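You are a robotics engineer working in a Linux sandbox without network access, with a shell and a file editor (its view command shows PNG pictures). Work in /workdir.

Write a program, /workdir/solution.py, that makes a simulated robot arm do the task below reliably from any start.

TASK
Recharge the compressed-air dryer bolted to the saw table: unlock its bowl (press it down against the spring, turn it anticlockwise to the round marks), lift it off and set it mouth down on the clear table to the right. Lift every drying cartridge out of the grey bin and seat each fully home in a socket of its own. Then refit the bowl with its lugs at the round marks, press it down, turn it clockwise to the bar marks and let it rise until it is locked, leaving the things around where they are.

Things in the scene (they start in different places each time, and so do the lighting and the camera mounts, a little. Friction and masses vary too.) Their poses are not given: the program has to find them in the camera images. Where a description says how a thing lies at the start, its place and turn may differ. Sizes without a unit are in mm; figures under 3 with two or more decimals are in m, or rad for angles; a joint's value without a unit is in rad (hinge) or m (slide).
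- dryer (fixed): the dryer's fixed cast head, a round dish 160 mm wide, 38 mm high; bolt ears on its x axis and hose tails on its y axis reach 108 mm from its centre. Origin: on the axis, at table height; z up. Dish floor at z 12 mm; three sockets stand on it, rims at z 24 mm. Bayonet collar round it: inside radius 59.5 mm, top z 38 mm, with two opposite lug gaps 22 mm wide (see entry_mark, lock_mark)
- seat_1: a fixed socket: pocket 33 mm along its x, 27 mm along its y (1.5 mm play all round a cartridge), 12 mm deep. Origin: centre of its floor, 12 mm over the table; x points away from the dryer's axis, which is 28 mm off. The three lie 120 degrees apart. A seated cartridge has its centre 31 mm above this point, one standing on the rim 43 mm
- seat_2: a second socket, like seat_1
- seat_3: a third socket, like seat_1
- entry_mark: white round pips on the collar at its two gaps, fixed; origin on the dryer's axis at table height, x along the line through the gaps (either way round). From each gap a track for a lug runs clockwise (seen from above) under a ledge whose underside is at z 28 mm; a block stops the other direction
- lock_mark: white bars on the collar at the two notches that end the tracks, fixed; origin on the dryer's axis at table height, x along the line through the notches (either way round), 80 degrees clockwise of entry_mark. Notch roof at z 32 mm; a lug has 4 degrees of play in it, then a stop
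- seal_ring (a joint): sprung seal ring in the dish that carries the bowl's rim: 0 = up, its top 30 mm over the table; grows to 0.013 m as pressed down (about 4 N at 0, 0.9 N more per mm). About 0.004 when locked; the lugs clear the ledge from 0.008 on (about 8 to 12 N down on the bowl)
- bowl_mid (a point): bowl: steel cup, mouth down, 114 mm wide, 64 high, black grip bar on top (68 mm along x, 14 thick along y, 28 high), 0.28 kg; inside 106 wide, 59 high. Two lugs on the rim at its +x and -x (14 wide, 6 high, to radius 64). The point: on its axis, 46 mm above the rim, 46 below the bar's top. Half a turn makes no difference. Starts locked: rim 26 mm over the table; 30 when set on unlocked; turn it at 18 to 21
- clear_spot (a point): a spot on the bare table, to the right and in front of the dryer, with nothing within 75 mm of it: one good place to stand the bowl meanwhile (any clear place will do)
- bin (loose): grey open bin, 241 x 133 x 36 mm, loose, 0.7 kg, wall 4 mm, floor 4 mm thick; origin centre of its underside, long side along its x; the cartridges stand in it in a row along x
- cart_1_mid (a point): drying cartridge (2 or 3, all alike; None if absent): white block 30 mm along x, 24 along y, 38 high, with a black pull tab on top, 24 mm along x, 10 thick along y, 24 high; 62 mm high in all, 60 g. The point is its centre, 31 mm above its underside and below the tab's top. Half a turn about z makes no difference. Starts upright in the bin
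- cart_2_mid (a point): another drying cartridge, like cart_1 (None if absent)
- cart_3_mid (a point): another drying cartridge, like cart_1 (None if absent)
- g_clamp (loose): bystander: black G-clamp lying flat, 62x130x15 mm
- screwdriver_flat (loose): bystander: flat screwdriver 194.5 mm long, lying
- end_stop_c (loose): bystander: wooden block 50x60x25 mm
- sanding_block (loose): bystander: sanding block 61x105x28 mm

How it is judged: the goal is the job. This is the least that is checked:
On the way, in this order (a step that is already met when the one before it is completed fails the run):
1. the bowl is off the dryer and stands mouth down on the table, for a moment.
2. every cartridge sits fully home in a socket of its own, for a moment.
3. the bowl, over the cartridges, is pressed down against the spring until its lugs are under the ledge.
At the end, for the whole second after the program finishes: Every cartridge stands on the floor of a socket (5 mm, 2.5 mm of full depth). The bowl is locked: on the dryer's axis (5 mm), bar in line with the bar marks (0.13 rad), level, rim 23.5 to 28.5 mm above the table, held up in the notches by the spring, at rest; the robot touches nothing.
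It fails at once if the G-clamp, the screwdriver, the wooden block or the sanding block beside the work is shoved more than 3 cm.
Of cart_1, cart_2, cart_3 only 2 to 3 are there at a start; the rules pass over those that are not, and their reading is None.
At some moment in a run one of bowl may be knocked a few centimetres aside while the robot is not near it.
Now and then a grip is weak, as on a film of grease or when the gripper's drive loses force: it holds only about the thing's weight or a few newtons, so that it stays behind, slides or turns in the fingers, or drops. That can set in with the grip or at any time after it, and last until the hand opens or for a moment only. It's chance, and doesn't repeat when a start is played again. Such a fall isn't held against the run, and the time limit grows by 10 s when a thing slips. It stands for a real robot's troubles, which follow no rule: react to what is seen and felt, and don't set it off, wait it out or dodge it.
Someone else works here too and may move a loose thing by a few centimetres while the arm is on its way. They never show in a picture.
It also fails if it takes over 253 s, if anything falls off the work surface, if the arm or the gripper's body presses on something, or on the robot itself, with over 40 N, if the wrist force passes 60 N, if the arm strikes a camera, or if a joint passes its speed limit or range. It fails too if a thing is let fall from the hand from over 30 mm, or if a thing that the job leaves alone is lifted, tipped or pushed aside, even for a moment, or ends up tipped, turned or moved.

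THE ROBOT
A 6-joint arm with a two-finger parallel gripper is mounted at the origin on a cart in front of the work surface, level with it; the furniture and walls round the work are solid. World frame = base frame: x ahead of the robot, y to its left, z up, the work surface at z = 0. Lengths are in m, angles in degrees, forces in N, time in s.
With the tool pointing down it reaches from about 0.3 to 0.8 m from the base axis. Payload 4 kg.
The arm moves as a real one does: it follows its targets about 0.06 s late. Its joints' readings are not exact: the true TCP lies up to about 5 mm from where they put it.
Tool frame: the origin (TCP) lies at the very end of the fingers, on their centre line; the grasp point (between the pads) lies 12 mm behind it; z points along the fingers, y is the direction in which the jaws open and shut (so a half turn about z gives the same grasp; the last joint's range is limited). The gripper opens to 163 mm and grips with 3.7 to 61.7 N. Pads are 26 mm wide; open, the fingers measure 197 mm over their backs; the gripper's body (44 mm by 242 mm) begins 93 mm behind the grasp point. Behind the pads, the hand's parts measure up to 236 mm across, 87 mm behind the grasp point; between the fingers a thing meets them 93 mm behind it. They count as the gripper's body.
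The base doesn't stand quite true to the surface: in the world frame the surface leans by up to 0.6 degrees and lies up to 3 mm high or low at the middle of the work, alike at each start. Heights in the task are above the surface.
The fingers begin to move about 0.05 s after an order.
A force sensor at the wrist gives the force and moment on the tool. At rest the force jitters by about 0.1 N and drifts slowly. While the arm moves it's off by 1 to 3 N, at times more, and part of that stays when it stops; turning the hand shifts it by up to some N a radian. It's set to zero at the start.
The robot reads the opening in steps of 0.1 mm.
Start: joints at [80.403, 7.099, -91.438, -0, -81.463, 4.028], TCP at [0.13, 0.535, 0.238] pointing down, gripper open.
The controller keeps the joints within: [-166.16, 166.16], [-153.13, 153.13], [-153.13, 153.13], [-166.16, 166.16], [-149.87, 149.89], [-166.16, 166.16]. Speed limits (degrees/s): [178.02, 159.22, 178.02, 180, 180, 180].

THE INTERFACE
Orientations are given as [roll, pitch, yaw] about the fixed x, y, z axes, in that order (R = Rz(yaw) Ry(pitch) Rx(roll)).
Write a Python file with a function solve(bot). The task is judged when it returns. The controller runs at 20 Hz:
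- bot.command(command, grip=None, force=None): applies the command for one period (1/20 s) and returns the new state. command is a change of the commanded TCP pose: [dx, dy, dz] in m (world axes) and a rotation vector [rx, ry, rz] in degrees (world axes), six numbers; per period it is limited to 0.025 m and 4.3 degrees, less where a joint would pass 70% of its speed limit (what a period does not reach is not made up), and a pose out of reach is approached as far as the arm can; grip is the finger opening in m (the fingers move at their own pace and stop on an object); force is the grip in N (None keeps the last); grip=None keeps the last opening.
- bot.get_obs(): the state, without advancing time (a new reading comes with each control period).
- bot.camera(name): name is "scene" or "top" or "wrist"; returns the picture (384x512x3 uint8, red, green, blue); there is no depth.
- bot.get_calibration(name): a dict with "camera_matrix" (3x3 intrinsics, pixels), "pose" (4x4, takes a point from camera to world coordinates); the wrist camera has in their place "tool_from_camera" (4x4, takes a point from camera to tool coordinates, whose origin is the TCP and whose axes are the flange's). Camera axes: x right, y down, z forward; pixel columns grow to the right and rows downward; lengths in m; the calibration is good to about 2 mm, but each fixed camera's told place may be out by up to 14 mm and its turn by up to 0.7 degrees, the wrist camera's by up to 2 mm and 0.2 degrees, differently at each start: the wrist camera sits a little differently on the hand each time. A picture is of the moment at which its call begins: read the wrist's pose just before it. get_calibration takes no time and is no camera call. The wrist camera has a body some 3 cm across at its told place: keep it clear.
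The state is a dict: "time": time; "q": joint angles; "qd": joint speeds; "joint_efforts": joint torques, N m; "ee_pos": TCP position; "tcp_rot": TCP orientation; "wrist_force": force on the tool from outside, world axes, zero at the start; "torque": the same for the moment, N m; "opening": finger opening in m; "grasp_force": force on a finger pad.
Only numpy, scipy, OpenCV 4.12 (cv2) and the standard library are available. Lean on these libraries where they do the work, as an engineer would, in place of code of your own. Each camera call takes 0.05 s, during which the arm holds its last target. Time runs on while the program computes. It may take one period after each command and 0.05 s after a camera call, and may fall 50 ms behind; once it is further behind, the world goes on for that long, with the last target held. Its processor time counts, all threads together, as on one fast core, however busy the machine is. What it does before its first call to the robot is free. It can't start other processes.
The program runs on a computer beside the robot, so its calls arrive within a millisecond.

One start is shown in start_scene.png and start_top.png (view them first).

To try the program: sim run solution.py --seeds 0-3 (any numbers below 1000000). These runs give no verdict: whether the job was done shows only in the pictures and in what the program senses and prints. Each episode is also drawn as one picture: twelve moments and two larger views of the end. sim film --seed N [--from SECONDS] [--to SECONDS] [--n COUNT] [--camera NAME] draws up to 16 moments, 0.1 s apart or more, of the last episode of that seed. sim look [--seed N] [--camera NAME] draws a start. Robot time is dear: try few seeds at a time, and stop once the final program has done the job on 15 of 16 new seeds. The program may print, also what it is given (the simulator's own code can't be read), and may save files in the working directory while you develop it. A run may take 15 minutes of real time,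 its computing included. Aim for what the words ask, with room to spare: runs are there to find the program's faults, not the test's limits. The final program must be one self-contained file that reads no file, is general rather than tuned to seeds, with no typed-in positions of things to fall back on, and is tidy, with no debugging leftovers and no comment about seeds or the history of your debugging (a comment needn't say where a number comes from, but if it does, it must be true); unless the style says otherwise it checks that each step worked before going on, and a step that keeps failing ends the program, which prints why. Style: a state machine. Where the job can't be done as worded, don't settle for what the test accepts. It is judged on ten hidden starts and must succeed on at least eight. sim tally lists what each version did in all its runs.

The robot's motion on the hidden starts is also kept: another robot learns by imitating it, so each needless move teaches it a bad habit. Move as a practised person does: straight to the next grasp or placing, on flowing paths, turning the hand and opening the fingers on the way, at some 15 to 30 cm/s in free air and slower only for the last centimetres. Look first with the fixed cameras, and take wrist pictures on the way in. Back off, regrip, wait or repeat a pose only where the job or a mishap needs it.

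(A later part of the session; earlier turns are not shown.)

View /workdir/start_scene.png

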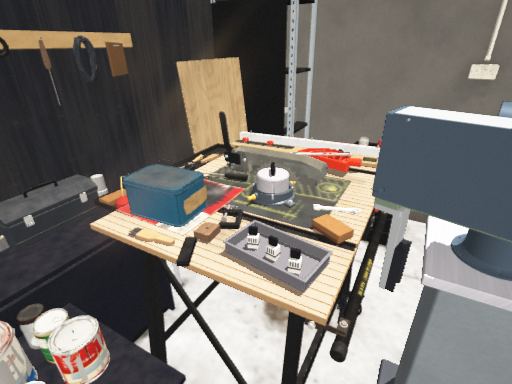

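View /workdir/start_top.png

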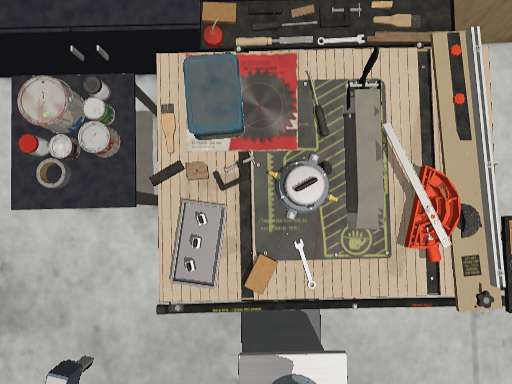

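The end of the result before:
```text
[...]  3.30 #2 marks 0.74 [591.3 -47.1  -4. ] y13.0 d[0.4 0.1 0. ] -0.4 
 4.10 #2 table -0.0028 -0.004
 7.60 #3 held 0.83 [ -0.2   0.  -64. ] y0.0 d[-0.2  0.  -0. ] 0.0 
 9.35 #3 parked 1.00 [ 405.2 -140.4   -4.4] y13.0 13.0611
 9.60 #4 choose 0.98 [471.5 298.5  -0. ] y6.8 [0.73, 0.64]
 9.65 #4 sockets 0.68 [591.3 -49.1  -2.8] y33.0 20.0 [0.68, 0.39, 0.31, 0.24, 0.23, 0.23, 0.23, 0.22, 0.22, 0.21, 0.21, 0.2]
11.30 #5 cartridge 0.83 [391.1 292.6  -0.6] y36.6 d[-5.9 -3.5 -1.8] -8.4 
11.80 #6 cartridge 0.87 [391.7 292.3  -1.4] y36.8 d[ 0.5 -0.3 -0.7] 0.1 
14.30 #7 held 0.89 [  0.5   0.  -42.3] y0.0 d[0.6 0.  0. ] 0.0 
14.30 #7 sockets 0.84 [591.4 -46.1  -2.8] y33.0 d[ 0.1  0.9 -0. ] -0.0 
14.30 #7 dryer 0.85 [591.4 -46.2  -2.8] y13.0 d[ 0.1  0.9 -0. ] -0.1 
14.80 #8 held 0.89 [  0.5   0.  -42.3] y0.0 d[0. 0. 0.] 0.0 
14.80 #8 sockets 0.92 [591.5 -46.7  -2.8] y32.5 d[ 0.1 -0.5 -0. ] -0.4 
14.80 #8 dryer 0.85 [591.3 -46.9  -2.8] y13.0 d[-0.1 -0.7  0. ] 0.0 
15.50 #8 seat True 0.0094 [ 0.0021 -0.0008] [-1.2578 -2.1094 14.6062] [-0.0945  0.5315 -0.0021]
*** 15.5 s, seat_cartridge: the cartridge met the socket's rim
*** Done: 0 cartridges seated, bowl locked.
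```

```bash
cd /workdir; cat > tr.py <<'E'
import sys
from dev.u import *
d=pickle.load(open(f'data/run_{sys.argv[1]}.pkl','rb')); a,b=float(sys.argv[2]),float(sys.argv[3]); st=int(sys.argv[4]) if len(sys.argv)>4 else 1
prev=None
for sp,o,g,f in d['log'][::st]:
    v=0 if prev is None else (o['ee_pos']-prev['ee_pos'])/(o['time']-prev['time']); prev=o
    if a<=o['time']<=b: print('%.2f'%o['time'],(o['ee_pos']*1000).round(1),'err',(1000*(o['ee_pos']-sp[:3,3])).round(1),'v',np.round(v*1000),'yaw %.1f'%o['tcp_rot'][2],'F',o['wrist_force'].round(1),o['torque'].round(2),'op %.1f'%(o['opening']*1000),round(o['grasp_force'],1))
E
python3 tr.py 5522 2.5 15.6
```

```text
2.50 [506.9  63.2 200.8] err [-12.2  13.7   0.8] v [ 179. -216.    0.] yaw -67.2 F [-0.2 -5.6 -0.6] [-0.18 -0.02 -0.05] op 37.9 0.0
2.55 [515.9  52.4 200.8] err [-11.9  13.9   0.8] v [ 181. -216.   -0.] yaw -67.4 F [ 0.3 -5.5 -0. ] [-0.18 -0.02 -0.06] op 37.9 0.0
2.60 [525.1  41.6 200.8] err [-11.5  14.    0.8] v [ 184. -216.    0.] yaw -67.5 F [-0.1 -6.9 -0.3] [-0.18 -0.01 -0.06] op 37.9 0.0
2.65 [534.4  30.8 200.8] err [-11.   14.1   0.8] v [ 185. -216.    0.] yaw -67.5 F [ 1.4 -5.6  0.2] [-0.19 -0.03 -0.06] op 37.9 0.0
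2.70 [543.2  20.  200.8] err [-10.6  13.7   0.8] v [ 177. -217.    0.] yaw -67.6 F [ 0.6 -4.3 -1.3] [-0.19 -0.02 -0.06] op 37.9 0.0
2.75 [551.9   9.1 200.8] err [-13.   16.6   0.8] v [ 174. -218.    1.] yaw -67.5 F [ 1.3 -3.2 -1.9] [-0.13  0.02 -0.05] op 37.9 0.0
2.85 [567.4  -8.9 200.1] err [-5.5 10.3  3.2] v [ 154. -180.   -8.] yaw -67.6 F [ 1.8 -6.2  1.3] [-0.15 -0.08 -0.06] op 37.9 0.0
2.90 [571.5 -15.9 198.1] err [-5.6  9.8  5.5] v [  83. -140.  -39.] yaw -67.1 F [ 1.5 -6.2  1.2] [-0.17 -0.03 -0.05] op 37.9 0.0
2.95 [575.6 -23.1 194.8] err [-5.2  8.1  7.7] v [  81. -144.  -67.] yaw -66.9 F [ 1.5 -5.9  1.4] [-0.23 -0.02 -0.05] op 37.9 0.0
3.00 [579.8 -29.1 189.8] err [-4.   6.5  8.5] v [  84. -121.  -99.] yaw -66.8 F [ 0.2 -8.   1.3] [-0.22 -0.05 -0.06] op 37.9 0.0
3.05 [582.9 -34.  183.6] err [-3.2  5.2  8.2] v [  63.  -97. -124.] yaw -66.7 F [ 0.8 -7.1  1.5] [-0.22 -0.07 -0.06] op 37.9 0.0
3.10 [585.  -37.8 176.9] err [-2.9  4.2  7.5] v [  42.  -76. -135.] yaw -66.7 F [ 1.8 -4.6  0.5] [-0.22 -0.03 -0.05] op 37.9 0.0
3.15 [587.1 -40.7 170.7] err [-2.2  3.2  7.1] v [  40.  -58. -125.] yaw -66.6 F [ 1.1 -5.7 -0.7] [-0.21 -0.02 -0.06] op 37.9 0.0
3.20 [589.3 -42.8 165.3] err [-0.8  2.4  7.5] v [  46.  -42. -107.] yaw -66.6 F [ 0.5 -6.4 -0.2] [-0.2  -0.04 -0.05] op 37.9 0.0
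3.25 [591.4 -44.2 160.2] err [ 0.6  2.  10.2] v [  41.  -28. -102.] yaw -66.6 F [ 1.1 -6.1  1. ] [-0.2  -0.04 -0.05] op 37.9 0.0
3.35 [591.6 -45.5 149.7] err [ 0.7  1.3 10.6] v [   2.  -13. -105.] yaw -66.6 F [-0.3 -6.6  1.1] [-0.19  0.04 -0.06] op 37.9 0.0
3.40 [592.5 -46.1 143.7] err [ 1.6  0.9 14. ] v [  18.  -11. -120.] yaw -66.6 F [ 0.2 -6.3  1.9] [-0.18 -0.03 -0.05] op 37.9 0.0
3.45 [593.  -46.6 135.3] err [ 2.1  0.5 14.1] v [   9.  -11. -168.] yaw -66.5 F [ 0.7 -5.6  1.7] [-0.18 -0.06 -0.05] op 37.9 0.0
3.50 [591.8 -47.  125.8] err [ 0.9  0.1 12.2] v [ -23.   -8. -190.] yaw -66.5 F [ 1.7 -5.  -1.3] [-0.18 -0.03 -0.05] op 37.9 0.0
3.55 [590.3 -47.2 116.7] err [-0.6 -0.1  9.7] v [ -30.   -4. -182.] yaw -66.5 F [ 1.2 -6.7 -1.7] [-0.18 -0.   -0.05] op 37.9 0.0
3.60 [589.2 -47.3 108.8] err [-1.7 -0.2  7.5] v [ -22.   -2. -158.] yaw -66.5 F [-0.4 -5.3 -2.1] [-0.19  0.01 -0.05] op 37.9 0.0
3.65 [588.8 -47.3 102.4] err [-2.1 -0.2  5.9] v [  -7.   -1. -128.] yaw -66.6 F [-0.3 -5.6 -1.3] [-0.18  0.   -0.05] op 37.9 0.0
3.70 [589.2 -47.3  97.4] err [-1.7 -0.2  4.7] v [  8.  -1. -99.] yaw -66.6 F [ 0.5 -6.  -0.2] [-0.17 -0.01 -0.06] op 37.9 0.0
3.75 [590.1 -47.4  93.7] err [-0.8 -0.3  3.7] v [ 17.  -0. -75.] yaw -66.6 F [ 0.7 -5.5 -0.8] [-0.18 -0.01 -0.05] op 37.9 0.0
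3.80 [590.8 -47.4  90.8] err [-0.1 -0.3  2.5] v [ 15.  -0. -57.] yaw -66.6 F [ 1.1 -5.9 -0.1] [-0.18 -0.03 -0.06] op 37.9 0.0
3.85 [591.3 -47.4  88.9] err [ 0.4 -0.3  1.6] v [  9.  -0. -38.] yaw -66.6 F [ 1.1 -5.7 -0.3] [-0.18 -0.02 -0.06] op 37.9 0.0
3.90 [591.6 -47.4  88. ] err [ 0.7 -0.3  1.6] v [  6.   0. -19.] yaw -66.6 F [ 0.9 -5.9 -0.7] [-0.18 -0.03 -0.06] op 37.9 0.0
3.95 [591.8 -47.4  87.5] err [ 0.9 -0.3  2.1] v [  4.  -0. -10.] yaw -66.6 F [ 0.6 -5.3 -0.2] [-0.18 -0.02 -0.05] op 37.9 0.0
4.00 [591.8 -47.4  86.9] err [ 0.9 -0.3  2.5] v [ -0.  -0. -12.] yaw -66.6 F [ 0.1 -5.1 -0.1] [-0.18 -0.03 -0.05] op 37.9 0.0
4.05 [591.8 -47.4  86.3] err [ 0.9 -0.3  3. ] v [  1.   0. -12.] yaw -66.6 F [ 1.  -4.6  5.8] [ 0.1  -0.19 -0.04] op 37.9 2.8
4.10 [591.8 -47.4  85.7] err [ 0.9 -0.3  3.3] v [ -1.  -0. -12.] yaw -66.6 F [ 1.2 -4.9  6.2] [ 0.08 -0.23 -0.04] op 37.9 3.0
4.15 [591.6 -47.4  85.2] err [ 0.7 -0.3 -0.5] v [ -3.   0. -11.] yaw -66.6 F [ 3.5 -4.7  6.1] [ 0.11 -0.81 -0.08] op 38.1 3.2
4.20 [591.7 -47.4  85.4] err [ 0.8 -0.3 -0.3] v [2. 0. 4.] yaw -66.6 F [ 5.6 -3.5  6.5] [ 0.39 -1.17 -0.07] op 33.7 3.1
4.25 [591.9 -47.4  85.8] err [ 1.  -0.3  0.1] v [3. 0. 9.] yaw -66.6 F [ 5.3 -3.7  6.1] [ 0.35 -1.1  -0.08] op 25.9 2.9
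4.30 [592.  -47.4  86.2] err [ 1.1 -0.3  0.5] v [ 2. -0.  8.] yaw -66.6 F [ 5.2 -3.7  5.5] [ 0.26 -0.92 -0.08] op 16.7 3.1
4.35 [591.5 -47.4  86.3] err [ 0.6 -0.3  0.6] v [-9. -1.  2.] yaw -66.6 F [ 3.6 -7.1  6.2] [-0.39 -0.76 -0.13] op 13.9 40.2
4.40 [591.4 -47.4  86.3] err [ 0.5 -0.3  0.6] v [-3.  0.  1.] yaw -66.6 F [ 5.7 -6.5  5.4] [-0.36 -1.38 -0.11] op 13.9 40.1
4.45 [591.2 -47.4  86.4] err [ 0.3 -0.3  1.7] v [-3.  0.  1.] yaw -66.6 F [ 5.7 -5.9  5.3] [-0.23 -1.29 -0.07] op 13.9 40.2
4.50 [591.1 -47.4  86.1] err [ 0.2 -0.3  2.4] v [-1. -0. -5.] yaw -66.6 F [ 5.  -5.9  5.4] [-0.2  -1.08 -0.06] op 13.9 40.3
4.55 [591.2 -47.4  85.8] err [ 0.3 -0.3  3.1] v [ 0. -0. -7.] yaw -66.6 F [ 4.4 -5.6  5.7] [-0.21 -0.89 -0.06] op 13.9 40.3
4.60 [591.2 -47.4  85.4] err [ 0.3 -0.3  3.7] v [ 0.  0. -8.] yaw -66.6 F [ 3.8 -5.8  6.2] [-0.23 -0.72 -0.06] op 13.9 40.4
4.65 [591.2 -47.4  84.8] err [ 0.3 -0.3  4.1] v [ -0.  -0. -11.] yaw -66.6 F [ 3.4 -5.9  6.6] [-0.23 -0.61 -0.06] op 13.9 40.4
4.70 [591.2 -47.4  84.1] err [ 0.3 -0.3  4.3] v [  0.  -0. -15.] yaw -66.6 F [ 2.9 -6.2  7.7] [-0.22 -0.57 -0.06] op 13.9 40.5
4.75 [591.2 -47.4  83.2] err [ 0.4 -0.3  3.9] v [ -0.  -0. -17.] yaw -66.6 F [ 3.2 -6.5  8.4] [-0.22 -0.63 -0.06] op 13.9 40.5
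4.80 [591.1 -47.4  82.6] err [ 0.4 -0.3  3.5] v [ -0.   0. -13.] yaw -66.6 F [ 3.6 -6.   8.2] [-0.21 -0.7  -0.06] op 13.9 40.5
4.85 [591.1 -47.4  82.3] err [ 0.5 -0.3  3.2] v [-0.  0. -7.] yaw -66.6 F [ 3.8 -6.3  8.6] [-0.22 -0.72 -0.06] op 13.9 40.5
4.90 [591.1 -47.4  82.2] err [ 0.5 -0.3  3.2] v [ 0.  0. -1.] yaw -66.6 F [ 3.7 -5.9  8.9] [-0.21 -0.69 -0.06] op 13.9 40.5
4.95 [591.1 -47.4  82.2] err [ 0.5 -0.3  3.2] v [-0. -0. -1.] yaw -66.6 F [ 3.7 -5.8  8.9] [-0.22 -0.68 -0.07] op 13.9 40.5
5.00 [591.1 -47.4  82.2] err [ 0.6 -0.4  3.2] v [-0. -0. -1.] yaw -66.6 F [ 3.6 -6.   9. ] [-0.22 -0.7  -0.06] op 13.9 40.5
5.05 [591.1 -47.4  82.1] err [ 0.6 -0.4  3.1] v [ 0.  0. -1.] yaw -66.6 F [ 3.7 -6.   9.1] [-0.21 -0.74 -0.07] op 13.9 40.5
5.10 [591.1 -47.4  82.1] err [ 0.7 -0.4  3.1] v [-0.  0. -1.] yaw -66.6 F [ 3.9 -6.   8.9] [-0.21 -0.77 -0.06] op 13.9 40.5
5.15 [591.1 -47.4  82. ] err [ 0.7 -0.4  3. ] v [-0. -0. -1.] yaw -66.6 F [ 3.9 -6.   8.9] [-0.21 -0.8  -0.06] op 13.9 40.5
5.20 [591.1 -47.4  82. ] err [ 0.7 -0.4  0.5] v [ 0.  0. -0.] yaw -66.6 F [ 4.1 -6.3  8.8] [-0.22 -0.83 -0.11] op 13.9 40.5
5.25 [591.1 -47.4  82.1] err [ 0.7 -0.4  0.6] v [-1.  0.  1.] yaw -66.1 F [ 2.8 -6.9  9.3] [-0.19 -0.46 -0.44] op 13.9 41.0
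5.30 [590.8 -47.4  82.2] err [ 0.4 -0.4  0.7] v [-6.  0.  2.] yaw -64.9 F [ 2.8 -5.9  8.7] [-0.15 -0.39 -0.44] op 13.9 40.9
5.35 [590.5 -47.4  82.2] err [ 0.3 -0.4  0.7] v [-5.  0.  0.] yaw -63.1 F [ 1.5 -5.4  9.9] [-0.14 -0.21 -0.44] op 13.9 40.9
5.40 [590.4 -47.4  82.2] err [ 0.2 -0.4  0.7] v [-3. -0. -0.] yaw -60.5 F [ 0.1 -4.7  7.7] [-0.14 -0.13 -0.44] op 13.9 40.8
5.45 [590.3 -47.4  82.2] err [ 0.3 -0.5  0.7] v [-1.  0.  0.] yaw -57.3 F [ 0.5 -5.5  9.4] [-0.13 -0.13 -0.42] op 13.9 40.7
5.50 [590.2 -47.4  82.2] err [ 0.4 -0.5  0.7] v [-2.  0. -0.] yaw -53.8 F [ 0.2 -6.2  9.1] [-0.13 -0.22 -0.42] op 13.9 40.6
5.55 [590.1 -47.4  82.2] err [ 0.4 -0.5  0.7] v [-3. -0.  0.] yaw -50.1 F [ 2.1 -5.4 10.4] [-0.24 -0.44 -0.43] op 13.9 40.5
5.60 [590.  -47.4  82.3] err [ 0.4 -0.5  0.8] v [-1. -0.  2.] yaw -46.3 F [ 4.9 -6.6  9.3] [-0.43 -1.08 -0.46] op 13.9 40.5
5.65 [590.1 -47.4  82.5] err [ 0.5 -0.5  1. ] v [1. 0. 4.] yaw -42.6 F [ 4.  -4.9  9.5] [-0.03 -0.95 -0.44] op 13.9 40.7
5.70 [590.  -47.4  82.6] err [ 0.5 -0.5  1.1] v [-1. -0.  2.] yaw -38.8 F [ 3.  -5.2  8.9] [-0.01 -0.52 -0.4 ] op 13.9 40.8
5.75 [589.8 -47.4  82.5] err [ 0.4 -0.6  1. ] v [-3. -0. -2.] yaw -35.1 F [ 2.7 -5.8  9.3] [-0.1  -0.39 -0.4 ] op 13.9 40.7
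5.80 [589.8 -47.4  82.5] err [ 0.5 -0.6  1. ] v [ 0. -0. -0.] yaw -31.3 F [ 8.5 -6.8  9.1] [-0.46 -1.55 -0.46] op 13.9 40.6
5.85 [590.  -47.4  82.6] err [ 0.6 -0.6  1. ] v [ 3. -0.  1.] yaw -27.6 F [ 9.1 -7.2  6.4] [-0.51 -1.7  -0.48] op 13.9 40.7
5.90 [590.  -47.4  82.6] err [ 0.6 -0.6  1.1] v [-0.  0.  1.] yaw -23.8 F [ 6.9 -7.6  7.6] [-0.38 -1.25 -0.46] op 13.9 40.7
5.95 [589.9 -47.4  82.6] err [ 0.5 -0.6  1. ] v [-2.  0. -0.] yaw -20.1 F [ 4.5 -4.2  9.7] [ 0.   -0.45 -0.39] op 13.9 41.0
6.00 [589.7 -47.4  82.4] err [ 0.5 -0.6  0.9] v [-3. -0. -3.] yaw -16.3 F [ 5.4 -4.2  9.6] [-0.18 -0.75 -0.4 ] op 13.9 40.9
6.05 [589.8 -47.4  82.5] err [ 0.6 -0.7  1. ] v [ 2. -0.  1.] yaw -12.6 F [ 8.9 -6.6  8.9] [-0.55 -1.76 -0.4 ] op 13.9 40.7
6.10 [590.  -47.4  82.6] err [ 0.8 -0.7  1. ] v [3. 0. 1.] yaw -8.8 F [10.  -4.5  6.8] [-0.22 -1.82 -0.44] op 13.9 40.8
6.15 [589.9 -47.4  82.6] err [ 0.7 -0.6  1.1] v [-0.  0.  1.] yaw -5.2 F [ 7.6 -3.3  7. ] [ 0.13 -1.5  -0.42] op 13.9 41.0
6.20 [589.9 -47.4  82.6] err [ 0.7 -0.6  1. ] v [-2.  0. -1.] yaw -1.7 F [ 3.8 -3.4  9.1] [ 0.19 -0.68 -0.35] op 13.9 41.1
6.25 [589.8 -47.4  82.5] err [ 0.6 -0.7  1. ] v [-2. -0. -2.] yaw 1.3 F [ 2.4 -3.5  9.1] [ 0.19 -0.52 -0.32] op 13.9 41.1
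6.30 [589.8 -47.4  82.5] err [ 0.7 -0.7  0.9] v [ 0. -0. -1.] yaw 3.9 F [ 6.6 -5.4  8.8] [-0.14 -1.47 -0.38] op 13.9 40.7
6.35 [589.9 -47.4  82.6] err [ 0.8 -0.8  1.1] v [ 2. -0.  2.] yaw 6.2 F [ 9.2 -4.9  8.3] [-0.22 -1.89 -0.4 ] op 13.9 40.7
6.40 [589.9 -47.4  82.7] err [ 0.9 -0.8  1.2] v [1. 0. 2.] yaw 8.0 F [ 9.1 -4.1  6.4] [-0.12 -1.85 -0.38] op 13.9 40.7
6.45 [589.9 -47.4  82.8] err [ 0.9 -0.8  1.2] v [ 1. -0.  2.] yaw 9.5 F [ 8.5 -3.5  8.2] [-0.07 -1.68 -0.36] op 13.9 40.7
6.50 [589.9 -47.4  82.8] err [ 0.9 -0.8  1.3] v [-0.  0.  1.] yaw 10.6 F [ 7.1 -3.8  8.3] [-0.05 -1.52 -0.35] op 13.9 40.7
6.55 [589.9 -47.4  82.8] err [ 0.9 -0.8  1.3] v [-0. -0.  0.] yaw 11.5 F [ 6.7 -4.1  8.3] [-0.03 -1.4  -0.35] op 13.9 40.7
6.60 [589.9 -47.4  82.8] err [ 0.8 -0.8  1.3] v [-0.  0. -0.] yaw 12.0 F [ 6.7 -3.6  8.4] [ 0.01 -1.31 -0.35] op 13.9 40.8
6.65 [589.9 -47.4  82.8] err [ 0.8 -0.8  1.3] v [-0.  0. -0.] yaw 12.4 F [ 6.8 -3.3  8.3] [ 0.02 -1.26 -0.35] op 13.9 40.8
6.70 [589.9 -47.4  82.8] err [ 0.8 -0.8 -0.7] v [-0. -0.  1.] yaw 12.6 F [ 6.7 -3.   7.9] [ 0.04 -1.19 -0.33] op 13.9 40.7
6.75 [589.8 -47.4  83.4] err [ 0.8 -0.8 -2.6] v [-1.  0. 11.] yaw 12.7 F [ 8.2 -3.4  6.7] [-0.03 -1.61 -0.32] op 13.9 40.6
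6.80 [589.6 -47.4  84.6] err [ 0.6 -0.8 -3.8] v [-4.  0. 26.] yaw 12.8 F [11.  -2.8  5. ] [ 0.1  -2.4  -0.29] op 13.9 40.0
6.85 [589.4 -47.4  86.5] err [ 0.3 -0.8 -4.5] v [-5.  0. 37.] yaw 12.8 F [13.5 -2.9  3.7] [ 0.01 -2.84 -0.23] op 13.9 40.0
6.90 [589.2 -47.4  88.8] err [-0.1 -0.8 -4.6] v [-4. -0. 47.] yaw 12.8 F [11.8 -3.3  2.6] [-0.2  -2.79 -0.17] op 13.9 40.1
6.95 [589.  -47.4  91.3] err [-0.4 -0.9 -4.6] v [-3. -1. 50.] yaw 12.9 F [10.9 -5.9 -3. ] [-1.26 -2.46 -0.02] op 13.9 40.7
7.00 [588.8 -47.4  93.7] err [-0.7 -0.9 -6.9] v [-5.  0. 47.] yaw 12.9 F [12.2 -6.4 -4.4] [-1.3  -2.86  0.  ] op 13.9 41.7
7.05 [588.5 -47.4  96.7] err [-1.1 -0.9 -8.8] v [-6.  0. 61.] yaw 12.9 F [12.5 -7.  -4.5] [-1.3  -2.96  0.  ] op 13.9 42.0
7.10 [585.9 -47.3 100.6] err [-2.1 -0.6 -8.7] v [-50.   1.  77.] yaw 12.9 F [ 1.9 -2.  -1.5] [-0.1   0.04 -0.03] op 13.9 40.0
7.15 [584.2 -47.3 104.6] err [-0.2 -0.1 -7.2] v [-34.   1.  80.] yaw 12.9 F [ 2.  -1.  -2.6] [-0.03  0.04 -0.02] op 13.9 40.0
7.20 [583.7 -47.3 109.2] err [ 5.   0.7 -4.2] v [-10.  -0.  92.] yaw 12.9 F [ 3.  -1.9 -2.2] [-0.05 -0.23 -0.02] op 13.9 40.0
7.25 [580.9 -47.3 112.9] err [ 9.9  1.8 -1.4] v [-57.  -1.  74.] yaw 13.0 F [ 3.8 -1.3 -2.8] [-0.05 -0.3  -0.02] op 13.9 40.0
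7.30 [574.1 -47.8 115. ] err [13.   2.6  0.2] v [-136.  -10.   41.] yaw 13.1 F [ 4.  -1.8 -2.3] [-0.03 -0.29 -0.02] op 13.9 40.0
7.35 [563.9 -48.9 115.6] err [14.8  3.2  0.5] v [-203.  -22.   12.] yaw 13.1 F [ 4.6 -1.9 -1. ] [-0.03 -0.19 -0.03] op 13.9 40.0
7.40 [551.9 -50.5 115.3] err [16.5  3.5  0.2] v [-239.  -31.   -4.] yaw 13.1 F [ 2.9 -1.1 -0.8] [-0.04 -0.2  -0.02] op 13.9 40.0
7.45 [538.1 -52.3 114.9] err [16.2  3.6 -0.2] v [-276.  -37.   -8.] yaw 13.1 F [ 1.9  0.2 -2.7] [-0.05 -0.14 -0.02] op 13.9 40.0
7.50 [523.5 -54.2 114.8] err [13.8  3.4 -0.4] v [-292.  -38.   -2.] yaw 13.1 F [ 1.4 -1.7 -2.6] [-0.07 -0.03 -0.02] op 13.9 40.0
7.55 [509.7 -56.1 115.1] err [15.9  3.7 -0.1] v [-276.  -37.    6.] yaw 13.1 F [ 3.9 -1.4 -3.1] [-0.04 -0.1  -0.02] op 13.9 40.0
7.65 [488.  -59.2 116.6] err [9.2 5.8 1.4] v [-217.  -31.   15.] yaw 13.1 F [ 0.8 -1.3 -2.7] [ 0.08 -0.03 -0.03] op 13.9 40.0
7.70 [480.8 -62.5 117.3] err [11.9  8.6  2.1] v [-144.  -67.   13.] yaw 13.2 F [ 3.4 -0.  -3.2] [ 0.07 -0.24 -0.02] op 13.9 40.0
7.75 [471.1 -68.2 117.1] err [12.  11.1  1.9] v [-193. -113.   -4.] yaw 13.3 F [ 1.2 -0.5 -1.8] [ 0.06 -0.12 -0.02] op 13.9 40.0
7.80 [460.7 -75.8 116.6] err [10.5 13.2  1.4] v [-209. -153.   -9.] yaw 13.3 F [ 2.4  0.1 -2.6] [ 0.04 -0.04 -0.02] op 13.9 40.0
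7.85 [451.  -85.  116.4] err [ 8.8 13.   1.2] v [-193. -184.   -5.] yaw 13.3 F [ 2.6 -1.4 -2.3] [-0.03 -0.01 -0.02] op 13.9 40.0
7.90 [442.7 -94.6 116.4] err [ 7.6 11.5  1.2] v [-166. -190.    1.] yaw 13.2 F [ 1.6 -0.7 -1.6] [-0.1   0.   -0.03] op 13.9 40.0
7.95 [ 435.7 -103.4  116.6] err [6.8 9.8 1.4] v [-140. -176.    4.] yaw 13.1 F [ 1.1 -2.  -2. ] [-0.11 -0.01 -0.03] op 13.9 40.0
8.00 [ 429.8 -111.   116.8] err [6.3 8.2 1.6] v [-119. -154.    3.] yaw 13.1 F [ 0.7 -3.  -2.7] [-0.12 -0.03 -0.02] op 13.9 40.0
8.05 [ 424.6 -117.6  116.8] err [5.7 6.9 1.6] v [-104. -131.    1.] yaw 13.0 F [ 1.4 -1.8 -3.8] [-0.1  -0.04 -0.02] op 13.9 40.0
8.10 [ 420.1 -123.2  116.8] err [5.1 5.7 1.6] v [ -89. -111.   -1.] yaw 13.0 F [ 2.  -2.3 -2. ] [-0.11 -0.03 -0.03] op 13.9 40.0
8.15 [ 416.3 -127.7  116.5] err [4.3 4.6 3.2] v [-77. -92.  -4.] yaw 13.0 F [ 1.  -3.2 -2.4] [-0.12 -0.06 -0.02] op 13.9 40.0
8.20 [ 412.7 -131.3  115.5] err [3.1 3.7 5.7] v [-72. -72. -21.] yaw 13.0 F [ 0.7 -1.8 -1.4] [-0.1   0.01 -0.02] op 13.9 40.0
8.25 [ 410.2 -134.2  112.8] err [2.4 2.8 7.3] v [-49. -57. -54.] yaw 13.0 F [ 2.1 -3.1 -2.3] [-0.1  -0.   -0.02] op 13.9 40.0
8.30 [ 408.9 -136.4  108.9] err [2.3 1.9 8.1] v [-25. -45. -77.] yaw 13.0 F [ 2.9 -2.9 -2.1] [-0.1  -0.07 -0.01] op 13.9 40.0
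8.35 [ 407.7 -137.8  104. ] err [1.9 1.4 9.5] v [-24. -28. -98.] yaw 13.0 F [ 1.  -3.6 -1.2] [-0.1  -0.04 -0.02] op 13.9 40.0
8.40 [ 406.9 -138.7   97.9] err [ 1.5  0.9 10.7] v [ -16.  -18. -123.] yaw 13.0 F [ 2.2 -2.6 -0.7] [-0.07 -0.06 -0.02] op 13.9 40.0
8.45 [ 406.1 -139.3   90.5] err [0.9 0.5 9.7] v [ -16.  -12. -148.] yaw 13.0 F [ 1.  -2.5 -2.1] [-0.08 -0.11 -0.02] op 13.9 40.0
8.50 [ 404.8 -139.6   82.9] err [-0.4  0.4  7.4] v [ -27.   -6. -152.] yaw 13.0 F [ 2.1 -1.9 -3.1] [-0.06 -0.07 -0.02] op 13.9 40.0
8.55 [ 403.4 -139.6   76. ] err [-1.7  0.4  5. ] v [ -28.   -1. -137.] yaw 13.1 F [ 2.2 -2.7 -3.9] [-0.06 -0.04 -0.02] op 13.9 40.0
8.60 [ 402.7 -139.6   70.6] err [-2.4  0.4  3.1] v [ -14.   -0. -108.] yaw 13.0 F [ 2.2 -2.7 -4.2] [-0.06 -0.03 -0.02] op 13.9 40.0
< truncated lines 121-139 >
...1. ] [-0.08 -0.1  -0.03] op 33.5 0.0
9.65 [ 401.9 -139.5   63.9] err [ -3.2   0.6 -10.3] v [-28.   7.  31.] yaw 12.9 F [ 3.9 -3.2 -1.1] [-0.1  -0.15 -0.02] op 37.4 0.0
9.70 [ 399.  -138.8   68.7] err [ -6.1   1.3 -16.1] v [-58.  14.  95.] yaw 12.9 F [ 2.  -1.5 -2.3] [-0.06 -0.03 -0.02] op 37.8 0.0
9.75 [ 398.1 -138.6   77.8] err [ -7.    1.5 -17.5] v [-19.   5. 182.] yaw 12.9 F [ 1.1 -2.6 -1.2] [-0.05 -0.   -0.02] op 37.9 0.0
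9.80 [ 400.2 -139.    89.5] err [ -4.8  -0.5 -15.5] v [ 43.  -9. 235.] yaw 12.9 F [ 2.  -2.1  0.3] [-0.08 -0.08 -0.03] op 37.9 0.0
9.85 [ 403.  -138.6  101.5] err [ -2.   -3.8 -11.6] v [ 55.   7. 238.] yaw 13.4 F [ 2.2 -3.   1.5] [-0.13 -0.11 -0.04] op 35.6 0.0
9.90 [ 404.7 -136.2  111.7] err [-0.1 -7.2 -8. ] v [ 36.  49. 204.] yaw 14.5 F [ 1.2 -2.   0. ] [-0.15 -0.11 -0.02] op 34.6 0.0
9.95 [ 405.2 -131.3  119.4] err [  0.5 -10.1  -5.5] v [ 10.  99. 155.] yaw 16.3 F [ 1.7 -2.  -0. ] [-0.15 -0.1  -0.03] op 34.2 0.0
10.00 [ 405.4 -124.   125.4] err [  0.9 -12.8  -3.3] v [  3. 145. 120.] yaw 18.8 F [ 2.1 -0.6 -0.4] [-0.13 -0.06 -0.02] op 34.1 0.0
10.05 [ 406.1 -114.6  130.4] err [  1.8 -15.5  -1. ] v [ 14. 188.  99.] yaw 21.9 F [ 2.  -0.6 -0. ] [-0.12 -0.08 -0.02] op 34.0 0.0
10.10 [ 406.4 -103.   133.8] err [  2.4 -17.7   0.7] v [  7. 232.  68.] yaw 25.5 F [ 3.6 -2.4  0.3] [-0.11 -0.09 -0.02] op 34.0 0.0
10.15 [406.2 -89.5 135.7] err [  2.4 -18.1   1.6] v [ -5. 270.  38.] yaw 28.9 F [ 2.   0.8 -1.4] [-0.06 -0.07 -0.01] op 34.0 0.0
10.20 [405.6 -75.1 136.6] err [  2.1 -17.8   2. ] v [-12. 288.  18.] yaw 32.1 F [ 1.1  0.6 -0.9] [-0.05 -0.05 -0.01] op 34.0 0.0
10.25 [405.  -60.6 136.9] err [  1.7 -17.3   2.1] v [-12. 289.   6.] yaw 35.0 F [-1.2 -0.1  0.1] [-0.03 -0.05 -0.01] op 34.0 0.0
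10.30 [404.5 -46.3 137. ] err [  1.5 -17.    2. ] v [-10. 286.   1.] yaw 37.4 F [ 1.8 -2.   0.9] [-0.02 -0.05 -0.01] op 34.0 0.0
10.35 [404.1 -32.1 136.9] err [  1.4 -16.8   2. ] v [ -7. 284.  -1.] yaw 39.4 F [ 1.7 -2.8 -1.3] [-0.03 -0.04 -0.  ] op 34.0 0.0
10.40 [403.9 -18.  136.9] err [  1.3 -16.7   1.9] v [ -6. 282.  -1.] yaw 41.0 F [0.4 0.  0.7] [-0.03 -0.06 -0.01] op 34.0 0.0
10.45 [403.6  -3.9 136.9] err [  1.4 -16.6   1.9] v [ -5. 281.  -1.] yaw 42.3 F [ 0.9  0.5 -1. ] [-0.02 -0.04 -0.01] op 34.0 0.0
10.50 [403.4  10.1 136.8] err [  1.4 -16.6   1.8] v [ -5. 281.  -1.] yaw 43.2 F [ 2.3 -1.7  1.6] [-0.02 -0.06 -0.  ] op 34.0 0.0
10.55 [402.8  24.1 136.8] err [  1.  -16.6   1.8] v [-12. 280.  -0.] yaw 43.9 F [ 2.7 -1.2  1.2] [-0.01 -0.07 -0.01] op 34.0 0.0
10.60 [401.6  37.9 136.4] err [  0.1 -16.7   1.4] v [-24. 277.  -8.] yaw 44.3 F [ 2.3 -1.7  0.1] [-0.02 -0.04 -0.01] op 34.0 0.0
10.65 [400.3  51.7 135.9] err [ -0.9 -16.9   0.9] v [-25. 275. -10.] yaw 44.5 F [ 2.2 -2.1  1.2] [-0.02 -0.03 -0.01] op 34.0 0.0
10.70 [399.4  65.5 135.6] err [ -1.5 -17.2   0.6] v [-18. 276.  -5.] yaw 44.7 F [ 3.2 -2.1  2. ] [-0.02 -0.03 -0.01] op 34.0 0.0
10.75 [398.8  79.3 135.6] err [ -1.9 -17.3   0.6] v [-12. 277.  -0.] yaw 44.7 F [ 1.1 -2.9  1.7] [-0.03 -0.04 -0.01] op 34.0 0.0
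10.80 [398.4  93.2 135.7] err [ -2.  -17.5   0.7] v [ -8. 277.   2.] yaw 44.8 F [-0.6 -3.2  0.5] [-0.03 -0.05 -0.01] op 34.0 0.0
10.85 [398.3 107.1 135.8] err [ -1.9 -17.5   0.8] v [ -2. 279.   1.] yaw 44.8 F [ 0.4 -2.5 -1.4] [-0.02 -0.05 -0.01] op 34.0 0.0
10.90 [398.2 121.1 135.8] err [ -1.7 -17.5   0.8] v [ -3. 279.   0.] yaw 44.8 F [ 2.8 -2.  -0.4] [-0.02 -0.05 -0.01] op 34.0 0.0
10.95 [398.  135.  135.8] err [ -1.7 -17.6   0.8] v [ -4. 279.  -0.] yaw 44.8 F [ 3.  -2.  -0.2] [-0.02 -0.06 -0.01] op 34.0 0.0
11.00 [397.8 149.  135.8] err [ -1.7 -17.7   0.8] v [ -5. 278.  -0.] yaw 44.8 F [ 1.7 -1.3 -0.8] [-0.02 -0.05 -0.01] op 34.0 0.0
11.05 [397.5 162.9 135.8] err [ -1.6 -17.8   0.8] v [ -4. 278.  -0.] yaw 44.8 F [ 3.8 -0.2  0.1] [-0.02 -0.05 -0.01] op 34.0 0.0
11.10 [397.3 176.8 135.8] err [ -1.6 -17.8   0.8] v [ -4. 279.  -0.] yaw 44.8 F [ 1.5 -2.5 -0.9] [-0.03 -0.04 -0.01] op 34.0 0.0
11.15 [397.1 190.7 135.8] err [ -1.5 -17.9   0.8] v [ -4. 279.   0.] yaw 44.8 F [ 0.1 -0.5 -0.9] [-0.02 -0.05 -0.01] op 34.0 0.0
11.20 [396.9 204.7 135.8] err [ -1.4 -17.8   0.8] v [ -4. 278.   0.] yaw 44.8 F [-0.5  0.9 -1.2] [-0.02 -0.05 -0.  ] op 34.0 0.0
11.25 [396.7 218.8 135.8] err [ -1.3 -22.    0.8] v [ -5. 284.   0.] yaw 44.8 F [ 1.7 -0.8  0.5] [-0.1  -0.05 -0.01] op 34.0 0.0
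11.35 [396.9 242.9 135.5] err [  0.6 -12.9   0.5] v [  2. 241.  -3.] yaw 44.8 F [ 1.5 -1.6  0.4] [-0.05 -0.11 -0.  ] op 34.0 0.0
11.40 [395.6 251.8 135.1] err [  0.5 -12.3   0.1] v [-25. 177.  -8.] yaw 43.7 F [ 1.8 -1.7 -1.1] [-0.03 -0.06 -0.01] op 34.0 0.0
11.45 [394.2 260.9 134.9] err [  0.  -10.2   1.9] v [-29. 183.  -4.] yaw 42.3 F [ 1.2 -1.4 -1.8] [ 0.02 -0.03 -0.01] op 34.0 0.0
11.50 [393.5 269.  134.1] err [ 0.2 -8.   5. ] v [-14. 162. -17.] yaw 40.9 F [ 1.4 -0.8 -2.2] [ 0.02 -0.04 -0.01] op 34.0 0.0
11.55 [393.1 275.7 131.5] err [ 0.5 -6.1  7.4] v [ -7. 134. -51.] yaw 39.5 F [ 1.2 -0.5  0.4] [ 0.02 -0.06 -0.01] op 34.0 0.0
11.60 [392.6 280.7 127.2] err [ 0.5 -4.8  8.4] v [-10. 101. -87.] yaw 38.5 F [ 1.  -0.5  0.7] [ 0.01 -0.05 -0.01] op 34.0 0.0
11.65 [392.  284.5 121.8] err [ 0.3 -3.7  8.6] v [ -11.   75. -107.] yaw 37.8 F [ 2.  -1.   1.3] [-0.01 -0.04 -0.01] op 34.0 0.0
11.70 [392.2 287.7 116.6] err [ 0.7 -2.4  9. ] v [   2.   65. -104.] yaw 37.2 F [ 0.9 -1.7  0.6] [-0.   -0.05 -0.01] op 34.0 0.0
11.75 [392.7 290.5 111.2] err [ 1.5 -1.2 11.4] v [  11.   55. -108.] yaw 36.9 F [ 2.1 -2.3  0.9] [-0.02 -0.05 -0.02] op 34.0 0.0
11.85 [391.9 292.1  99.7] err [ 0.3 -0.  10.8] v [  -8.   16. -115.] yaw 36.7 F [ 0.5 -2.3  1.5] [-0.08 -0.   -0.01] op 34.0 0.0
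11.90 [392.6 293.1  93.3] err [ 1.   0.9 13.8] v [  14.   21. -127.] yaw 36.7 F [ 2.5 -1.6  0.9] [-0.02 -0.07 -0.02] op 34.0 0.0
11.95 [393.1 293.8  84.8] err [ 1.5  1.5 13.6] v [  11.   14. -171.] yaw 36.7 F [ 4.1 -1.6 -0.3] [ 0.   -0.09 -0.01] op 34.0 0.0
12.00 [392.4 293.2  75.4] err [ 0.7  0.9 11.7] v [ -15.  -12. -189.] yaw 36.7 F [ 2.3 -2.  -1.2] [-0.03 -0.06 -0.01] op 34.0 0.0
12.05 [391.2 292.2  66.4] err [-0.4 -0.1  9.3] v [ -23.  -20. -179.] yaw 36.7 F [ 1.6 -0.6 -2. ] [-0.04 -0.05 -0.01] op 34.0 0.0
12.10 [390.4 291.4  58.8] err [-1.3 -0.9  7.1] v [ -18.  -16. -153.] yaw 36.7 F [ 1.5 -1.2 -1.5] [-0.05 -0.04 -0.01] op 34.0 0.0
12.15 [390.  291.1  52.7] err [-1.6 -1.2  5.2] v [  -6.   -6. -121.] yaw 36.7 F [ 2.6 -1.5 -1. ] [-0.05 -0.04 -0.02] op 34.0 0.0
12.20 [390.3 291.4  48.3] err [-1.4 -1.   3.8] v [  5.   4. -90.] yaw 36.7 F [ 1.7 -1.8  0.3] [-0.04 -0.04 -0.02] op 34.0 0.0
12.25 [390.8 291.8  45.1] err [-0.9 -0.5  2.6] v [ 10.   9. -64.] yaw 36.7 F [ 1.9  0.1 -0.2] [-0.01 -0.06 -0.01] op 34.0 0.0
12.30 [391.  292.   42.7] err [-0.6 -0.3  1.4] v [  5.   4. -47.] yaw 36.7 F [ 1.4 -0.6 -0.7] [-0.02 -0.06 -0.01] op 34.0 0.0
12.35 [391.2 292.1  41.3] err [-0.5 -0.2  0.6] v [  2.   2. -29.] yaw 36.7 F [ 2.  -0.5 -0.4] [-0.02 -0.06 -0.01] op 34.0 0.0
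12.40 [391.3 292.2  40.6] err [-0.4 -0.1 -0.1] v [  2.   2. -13.] yaw 36.7 F [ 1.2 -0.7 -0.3] [-0.02 -0.05 -0.01] op 34.0 0.0
12.45 [391.3 292.3  40.6] err [-0.3 -0.1 -0.2] v [ 1.  1. -1.] yaw 36.7 F [ 1.5 -0.9  0.4] [-0.02 -0.07 -0.02] op 29.8 0.0
12.50 [391.3 292.3  40.6] err [-0.4 -0.1 -0.2] v [-0.  0. -0.] yaw 36.7 F [ 1.8 -0.8  0.2] [-0.03 -0.06 -0.01] op 21.8 0.0
12.55 [391.3 292.2  40.6] err [-0.4 -0.1 -0.2] v [-0. -0. -0.] yaw 36.7 F [ 1.6 -0.9  0.2] [-0.03 -0.05 -0.01] op 12.6 0.0
12.60 [391.4 292.4  40.7] err [-0.2  0.  -0.1] v [3. 2. 2.] yaw 36.7 F [ 2.  -0.8 -0.4] [-0.04 -0.06 -0.01] op 9.9 18.0
12.65 [391.7 292.6  41. ] err [0.1 0.3 0.2] v [6. 5. 5.] yaw 36.7 F [ 1.7 -0.8 -0.4] [-0.04 -0.05 -0.01] op 9.9 18.0
12.70 [392.1 292.9  41.3] err [ 0.4  0.6 -1.6] v [7. 6. 6.] yaw 36.7 F [ 1.6 -1.3 -0.7] [-0.04 -0.05 -0.01] op 9.9 18.0
12.75 [392.3 293.2  42.1] err [ 0.7  0.8 -5.7] v [ 6.  5. 16.] yaw 36.8 F [ 1.4 -0.8 -1. ] [ 0.02 -0.1  -0.01] op 9.9 18.0
12.80 [391.5 292.4  44.9] err [ -0.2   0.1 -10.5] v [-18. -15.  57.] yaw 36.8 F [ 1.1 -0.5 -2.2] [-0.03 -0.07 -0.01] op 9.9 18.0
12.85 [390.3 291.4  51.1] err [ -1.3  -0.9 -14.8] v [-22. -20. 124.] yaw 36.8 F [ 0.4 -1.2 -2.2] [-0.05 -0.03 -0.  ] op 9.9 18.0
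12.90 [390.1 291.2  60.9] err [ -1.6  -1.2 -17.6] v [ -6.  -5. 194.] yaw 36.8 F [ 1.  -1.1 -3.1] [-0.05 -0.04 -0.01] op 9.9 18.0
12.95 [390.6 291.7  73.4] err [ -1.9   0.6 -16.1] v [ 12.  10. 251.] yaw 36.8 F [ 1.3 -2.4  0.1] [-0.05 -0.04 -0.  ] op 9.9 18.0
13.00 [392.1 292.6  86.8] err [ -2.5   4.6 -12.2] v [ 30.  18. 267.] yaw 36.4 F [ 1.5 -2.   0.2] [ 0.04 -0.02 -0.01] op 9.9 18.0
13.05 [394.7 292.   98.9] err [-3.2  8.8 -7.9] v [ 51. -12. 242.] yaw 35.7 F [ 1.4 -0.8  0.9] [ 0.08 -0.03 -0.01] op 9.9 18.0
13.10 [398.1 288.8 108.6] err [-4.3 12.  -4.6] v [ 67. -64. 194.] yaw 35.0 F [ 1.9  1.4 -0.1] [ 0.07 -0.02 -0.01] op 9.9 18.0
13.15 [402.2 282.9 115.7] err [-5.9 14.4 -2.4] v [  82. -118.  142.] yaw 34.4 F [ 2.4 -0.8  0.2] [ 0.06 -0.02 -0.01] op 9.9 18.0
13.20 [407.3 274.7 120.7] err [-7.6 16.1 -1.1] v [ 103. -163.   99.] yaw 34.0 F [ 0.8 -0.1  1. ] [ 0.03 -0.01 -0.01] op 9.9 18.0
13.25 [413.6 264.8 124.1] err [-9.1 17.6 -0.2] v [ 126. -199.   68.] yaw 33.8 F [ 1.6  0.2 -0.1] [ 0.02 -0.01 -0.01] op 9.9 18.0
13.30 [421.  253.4 126.3] err [-9.7 17.7  0.5] v [ 148. -227.   45.] yaw 33.7 F [ 3.4 -0.7 -1.5] [ 0.   -0.04 -0.01] op 9.9 18.0
13.35 [429.1 241.5 128.2] err [-9.5 17.4  1.5] v [ 161. -238.   38.] yaw 33.5 F [ 3.5 -1.2  0.2] [-0.02 -0.06 -0.02] op 9.9 18.0
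13.40 [437.4 229.6 129.7] err [-9.2 17.   2.5] v [ 166. -238.   29.] yaw 33.4 F [ 2.7 -1.1 -0.7] [-0.03 -0.05 -0.01] op 9.9 18.0
13.45 [445.6 217.9 130.5] err [-8.9 16.8  3.2] v [ 164. -235.   17.] yaw 33.4 F [1.6 0.6 2. ] [-0.03 -0.05 -0.01] op 9.9 18.0
13.50 [453.6 206.2 130.8] err [-8.8 16.6  3.3] v [ 161. -234.    6.] yaw 33.4 F [ 0.9 -0.3 -1. ] [-0.04 -0.06 -0.01] op 9.9 18.0
13.55 [461.6 194.6 130.7] err [-8.8 16.5  3.2] v [ 159. -233.   -1.] yaw 33.3 F [ 1.1  0.2 -0.4] [-0.04 -0.05 -0.02] op 9.9 18.0
13.60 [469.4 182.9 130.6] err [-8.9 16.4  3. ] v [ 158. -232.   -4.] yaw 33.3 F [ 1.4 -0.4 -2.5] [-0.04 -0.05 -0.02] op 9.9 18.0
13.65 [477.4 171.4 130.4] err [-8.9 16.4  2.9] v [ 158. -232.   -4.] yaw 33.3 F [ 0.6 -1.1 -1.3] [-0.04 -0.05 -0.01] op 9.9 18.0
13.70 [485.3 159.8 130.3] err [-8.9 16.3  2.8] v [ 159. -231.   -2.] yaw 33.3 F [ 1.6 -1.3 -1.1] [-0.04 -0.04 -0.01] op 9.9 18.0
13.75 [493.3 148.3 130.3] err [-8.9 16.3  2.7] v [ 160. -231.   -1.] yaw 33.3 F [ 1.2 -0.3 -0.1] [-0.03 -0.06 -0.02] op 9.9 18.0
13.80 [501.3 136.8 130.3] err [-8.8 16.3  2.7] v [ 160. -230.    0.] yaw 33.3 F [ 0.5 -3.4  0.9] [-0.03 -0.06 -0.02] op 9.9 18.0
13.85 [509.3 125.2 130.3] err [-8.7 16.4  2.8] v [ 160. -230.    1.] yaw 33.3 F [ 0.5 -1.  -0. ] [-0.02 -0.05 -0.01] op 9.9 18.0
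13.90 [517.3 113.7 130.3] err [-8.7 16.4  2.8] v [ 160. -231.    0.] yaw 33.3 F [ 0.4 -2.5 -0.3] [-0.03 -0.05 -0.01] op 9.9 18.0
13.95 [525.3 102.2 130.3] err [-8.6 16.4  2.8] v [ 160. -230.    0.] yaw 33.3 F [-0.3 -1.6  0.3] [-0.02 -0.04 -0.01] op 9.9 18.0
14.00 [533.3  90.7 130.3] err [-8.6 16.4  2.8] v [ 160. -230.    0.] yaw 33.3 F [ 0.9 -0.1  1.5] [-0.04 -0.07 -0.01] op 9.9 18.0
14.05 [541.3  79.2 130.3] err [-8.5 16.4  2.8] v [ 160. -230.   -0.] yaw 33.3 F [ 1.   0.  -0.5] [-0.03 -0.05 -0.01] op 9.9 18.0
14.10 [549.3  67.6 130.3] err [-8.5 16.4  2.8] v [ 160. -230.    0.] yaw 33.3 F [ 1.1 -0.   1.6] [-0.04 -0.06 -0.02] op 9.9 18.0
14.15 [557.3  56.1 130.3] err [-8.4 16.4  2.8] v [ 160. -230.   -0.] yaw 33.3 F [ 1.3  1.2 -0.7] [-0.03 -0.05 -0.01] op 9.9 18.0
14.20 [565.3  44.6 130.4] err [-8.2 16.2  2.8] v [ 160. -230.    0.] yaw 33.3 F [ 1.6 -0.5 -0.4] [-0.04 -0.05 -0.01] op 9.9 18.0
14.25 [573.3  32.9 130.4] err [-10.6  19.6   2.9] v [ 161. -234.    1.] yaw 33.4 F [ 1.8 -0.7 -1.3] [ 0.06 -0.01 -0.01] op 9.9 18.0
14.35 [587.8  13.2 129.9] err [-4.7 12.5  2.4] v [ 145. -197.   -5.] yaw 33.1 F [ 2.6 -0.4 -0.8] [ 0.02 -0.12 -0.01] op 9.9 18.0
14.40 [592.1   5.6 129.4] err [-5.3 11.9  1.9] v [  86. -154.  -10.] yaw 33.2 F [ 2.2 -2.5 -1.2] [-0.02 -0.03 -0.02] op 9.9 18.0
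14.45 [597.1  -2.3 129.3] err [-4.4 10.   1.8] v [ 100. -158.   -1.] yaw 33.2 F [ 1.7 -1.1 -1.4] [-0.07 -0.06 -0.02] op 9.9 18.0
14.50 [602.   -9.  129.4] err [-3.1  8.4  2.2] v [  97. -134.    1.] yaw 33.1 F [ 2.6 -0.6  0.3] [-0.07 -0.09 -0.02] op 9.9 18.0
14.55 [606.  -14.6 129.1] err [-1.9  7.   4.2] v [  80. -111.   -5.] yaw 33.1 F [ 2.7 -1.4 -0.4] [-0.08 -0.08 -0.01] op 9.9 18.0
14.60 [608.9 -19.1 127.7] err [-1.2  5.7  6.8] v [ 58. -91. -28.] yaw 33.1 F [ 2.4 -0.9  0.4] [-0.07 -0.14 -0.01] op 9.9 18.0
14.65 [610.5 -22.7 124.5] err [-1.3  4.5  8.2] v [ 33. -73. -65.] yaw 33.0 F [ 1.4 -1.9  0.6] [-0.06 -0.06 -0.01] op 9.9 18.0
14.70 [612.1 -25.5 119.6] err [-0.8  3.4  8.1] v [ 32. -55. -99.] yaw 33.0 F [ 2.2 -1.3 -0.8] [-0.06 -0.09 -0.02] op 9.9 18.0
14.75 [613.4 -27.4 114.2] err [-0.5  2.9  9.5] v [  27.  -40. -108.] yaw 33.0 F [ 1.5 -1.7 -0.1] [-0.05 -0.04 -0.01] op 9.9 18.0
14.85 [615.1 -29.6 104.7] err [ 0.8  1.9 10. ] v [ 16. -21. -95.] yaw 33.0 F [ 0.7 -0.9 -0.4] [-0.02 -0.01 -0.01] op 9.9 18.0
14.90 [616.4 -30.5  99.3] err [ 2.   1.3 11.9] v [  27.  -19. -107.] yaw 32.9 F [ 1.1 -1.7 -0.4] [-0.02 -0.1  -0.01] op 9.9 18.0
14.95 [616.8 -31.6  92. ] err [ 2.3  0.4 10.9] v [   7.  -21. -146.] yaw 32.8 F [ 1.8 -1.8 -0.5] [-0.05 -0.12 -0.01] op 9.9 18.0
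15.00 [615.2 -32.4  84.1] err [ 0.8 -0.4  8.2] v [ -31.  -16. -159.] yaw 32.7 F [ 1.3 -2.  -1.6] [-0.04 -0.07 -0.01] op 9.9 18.0
15.05 [613.2 -32.8  76.8] err [-1.3 -0.8  5.4] v [ -41.   -9. -145.] yaw 32.6 F [ 0.9 -2.1 -0.4] [-0.05 -0.03 -0.01] op 9.9 18.0
15.10 [611.8 -32.9  71.2] err [-2.7 -0.8  3.1] v [ -27.   -2. -112.] yaw 32.6 F [ 1.   0.  -0.6] [-0.03 -0.01 -0.01] op 9.9 18.0
15.15 [611.6 -32.9  67.5] err [-2.9 -0.8  1.7] v [ -5.  -0. -75.] yaw 32.6 F [ 0.4 -0.4 -1.5] [-0.03 -0.02 -0.01] op 9.9 18.0
15.20 [612.1 -32.9  65.1] err [-2.4 -0.8  0.6] v [ 10.   0. -47.] yaw 32.6 F [ 2.2 -1.4 -0.6] [-0.03 -0.1  -0.02] op 9.9 18.0
15.25 [612.1 -32.9  63.2] err [-2.3 -0.8 -0.4] v [  1.  -0. -39.] yaw 32.5 F [ 1.9 -0.7 -1. ] [-0.03 -0.05 -0.01] op 9.9 18.0
15.30 [612.6 -32.9  62.1] err [-1.8 -0.8 -0.4] v [ 10.   0. -21.] yaw 32.5 F [ 1.4 -1.2 -1.1] [-0.04 -0.05 -0.01] op 9.9 18.0
15.35 [613.8 -32.9  61.7] err [-0.6 -0.8  0.2] v [23.  0. -8.] yaw 32.5 F [ 1.9 -1.6 -1.2] [-0.04 -0.06 -0.02] op 9.9 18.0
15.40 [615.2 -32.9  61.6] err [ 0.7 -0.8  1. ] v [27.  0. -4.] yaw 32.5 F [ 1.9 -1.3 -0.2] [-0.03 -0.07 -0.01] op 9.9 18.0
15.45 [616.2 -32.9  61.2] err [ 1.7 -0.8  1.6] v [20.  0. -7.] yaw 32.5 F [ 2.4 -0.7 -0.2] [-0.03 -0.08 -0.01] op 9.9 18.0
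15.50 [616.5 -32.9  60.9] err [ 2.1 -0.8  2.3] v [ 8. -0. -6.] yaw 32.4 F [-1.3 -2.1 14.6] [-0.09  0.53 -0.  ] op 9.9 18.0
15.55 [616.7 -32.9  60.9] err [ 0.1  0.  -0. ] v [ 2.  0. -0.] yaw 32.4 F [-1.  -1.8  7.6] [ 0.01  0.26 -0.02] op 9.9 18.0
15.60 [617.7 -32.9  61.4] err [1.2 0.  0.5] v [21.  0. 10.] yaw 32.4 F [ 2.2 -1.8 -0.3] [-0.03 -0.05 -0.02] op 9.9 18.0
```

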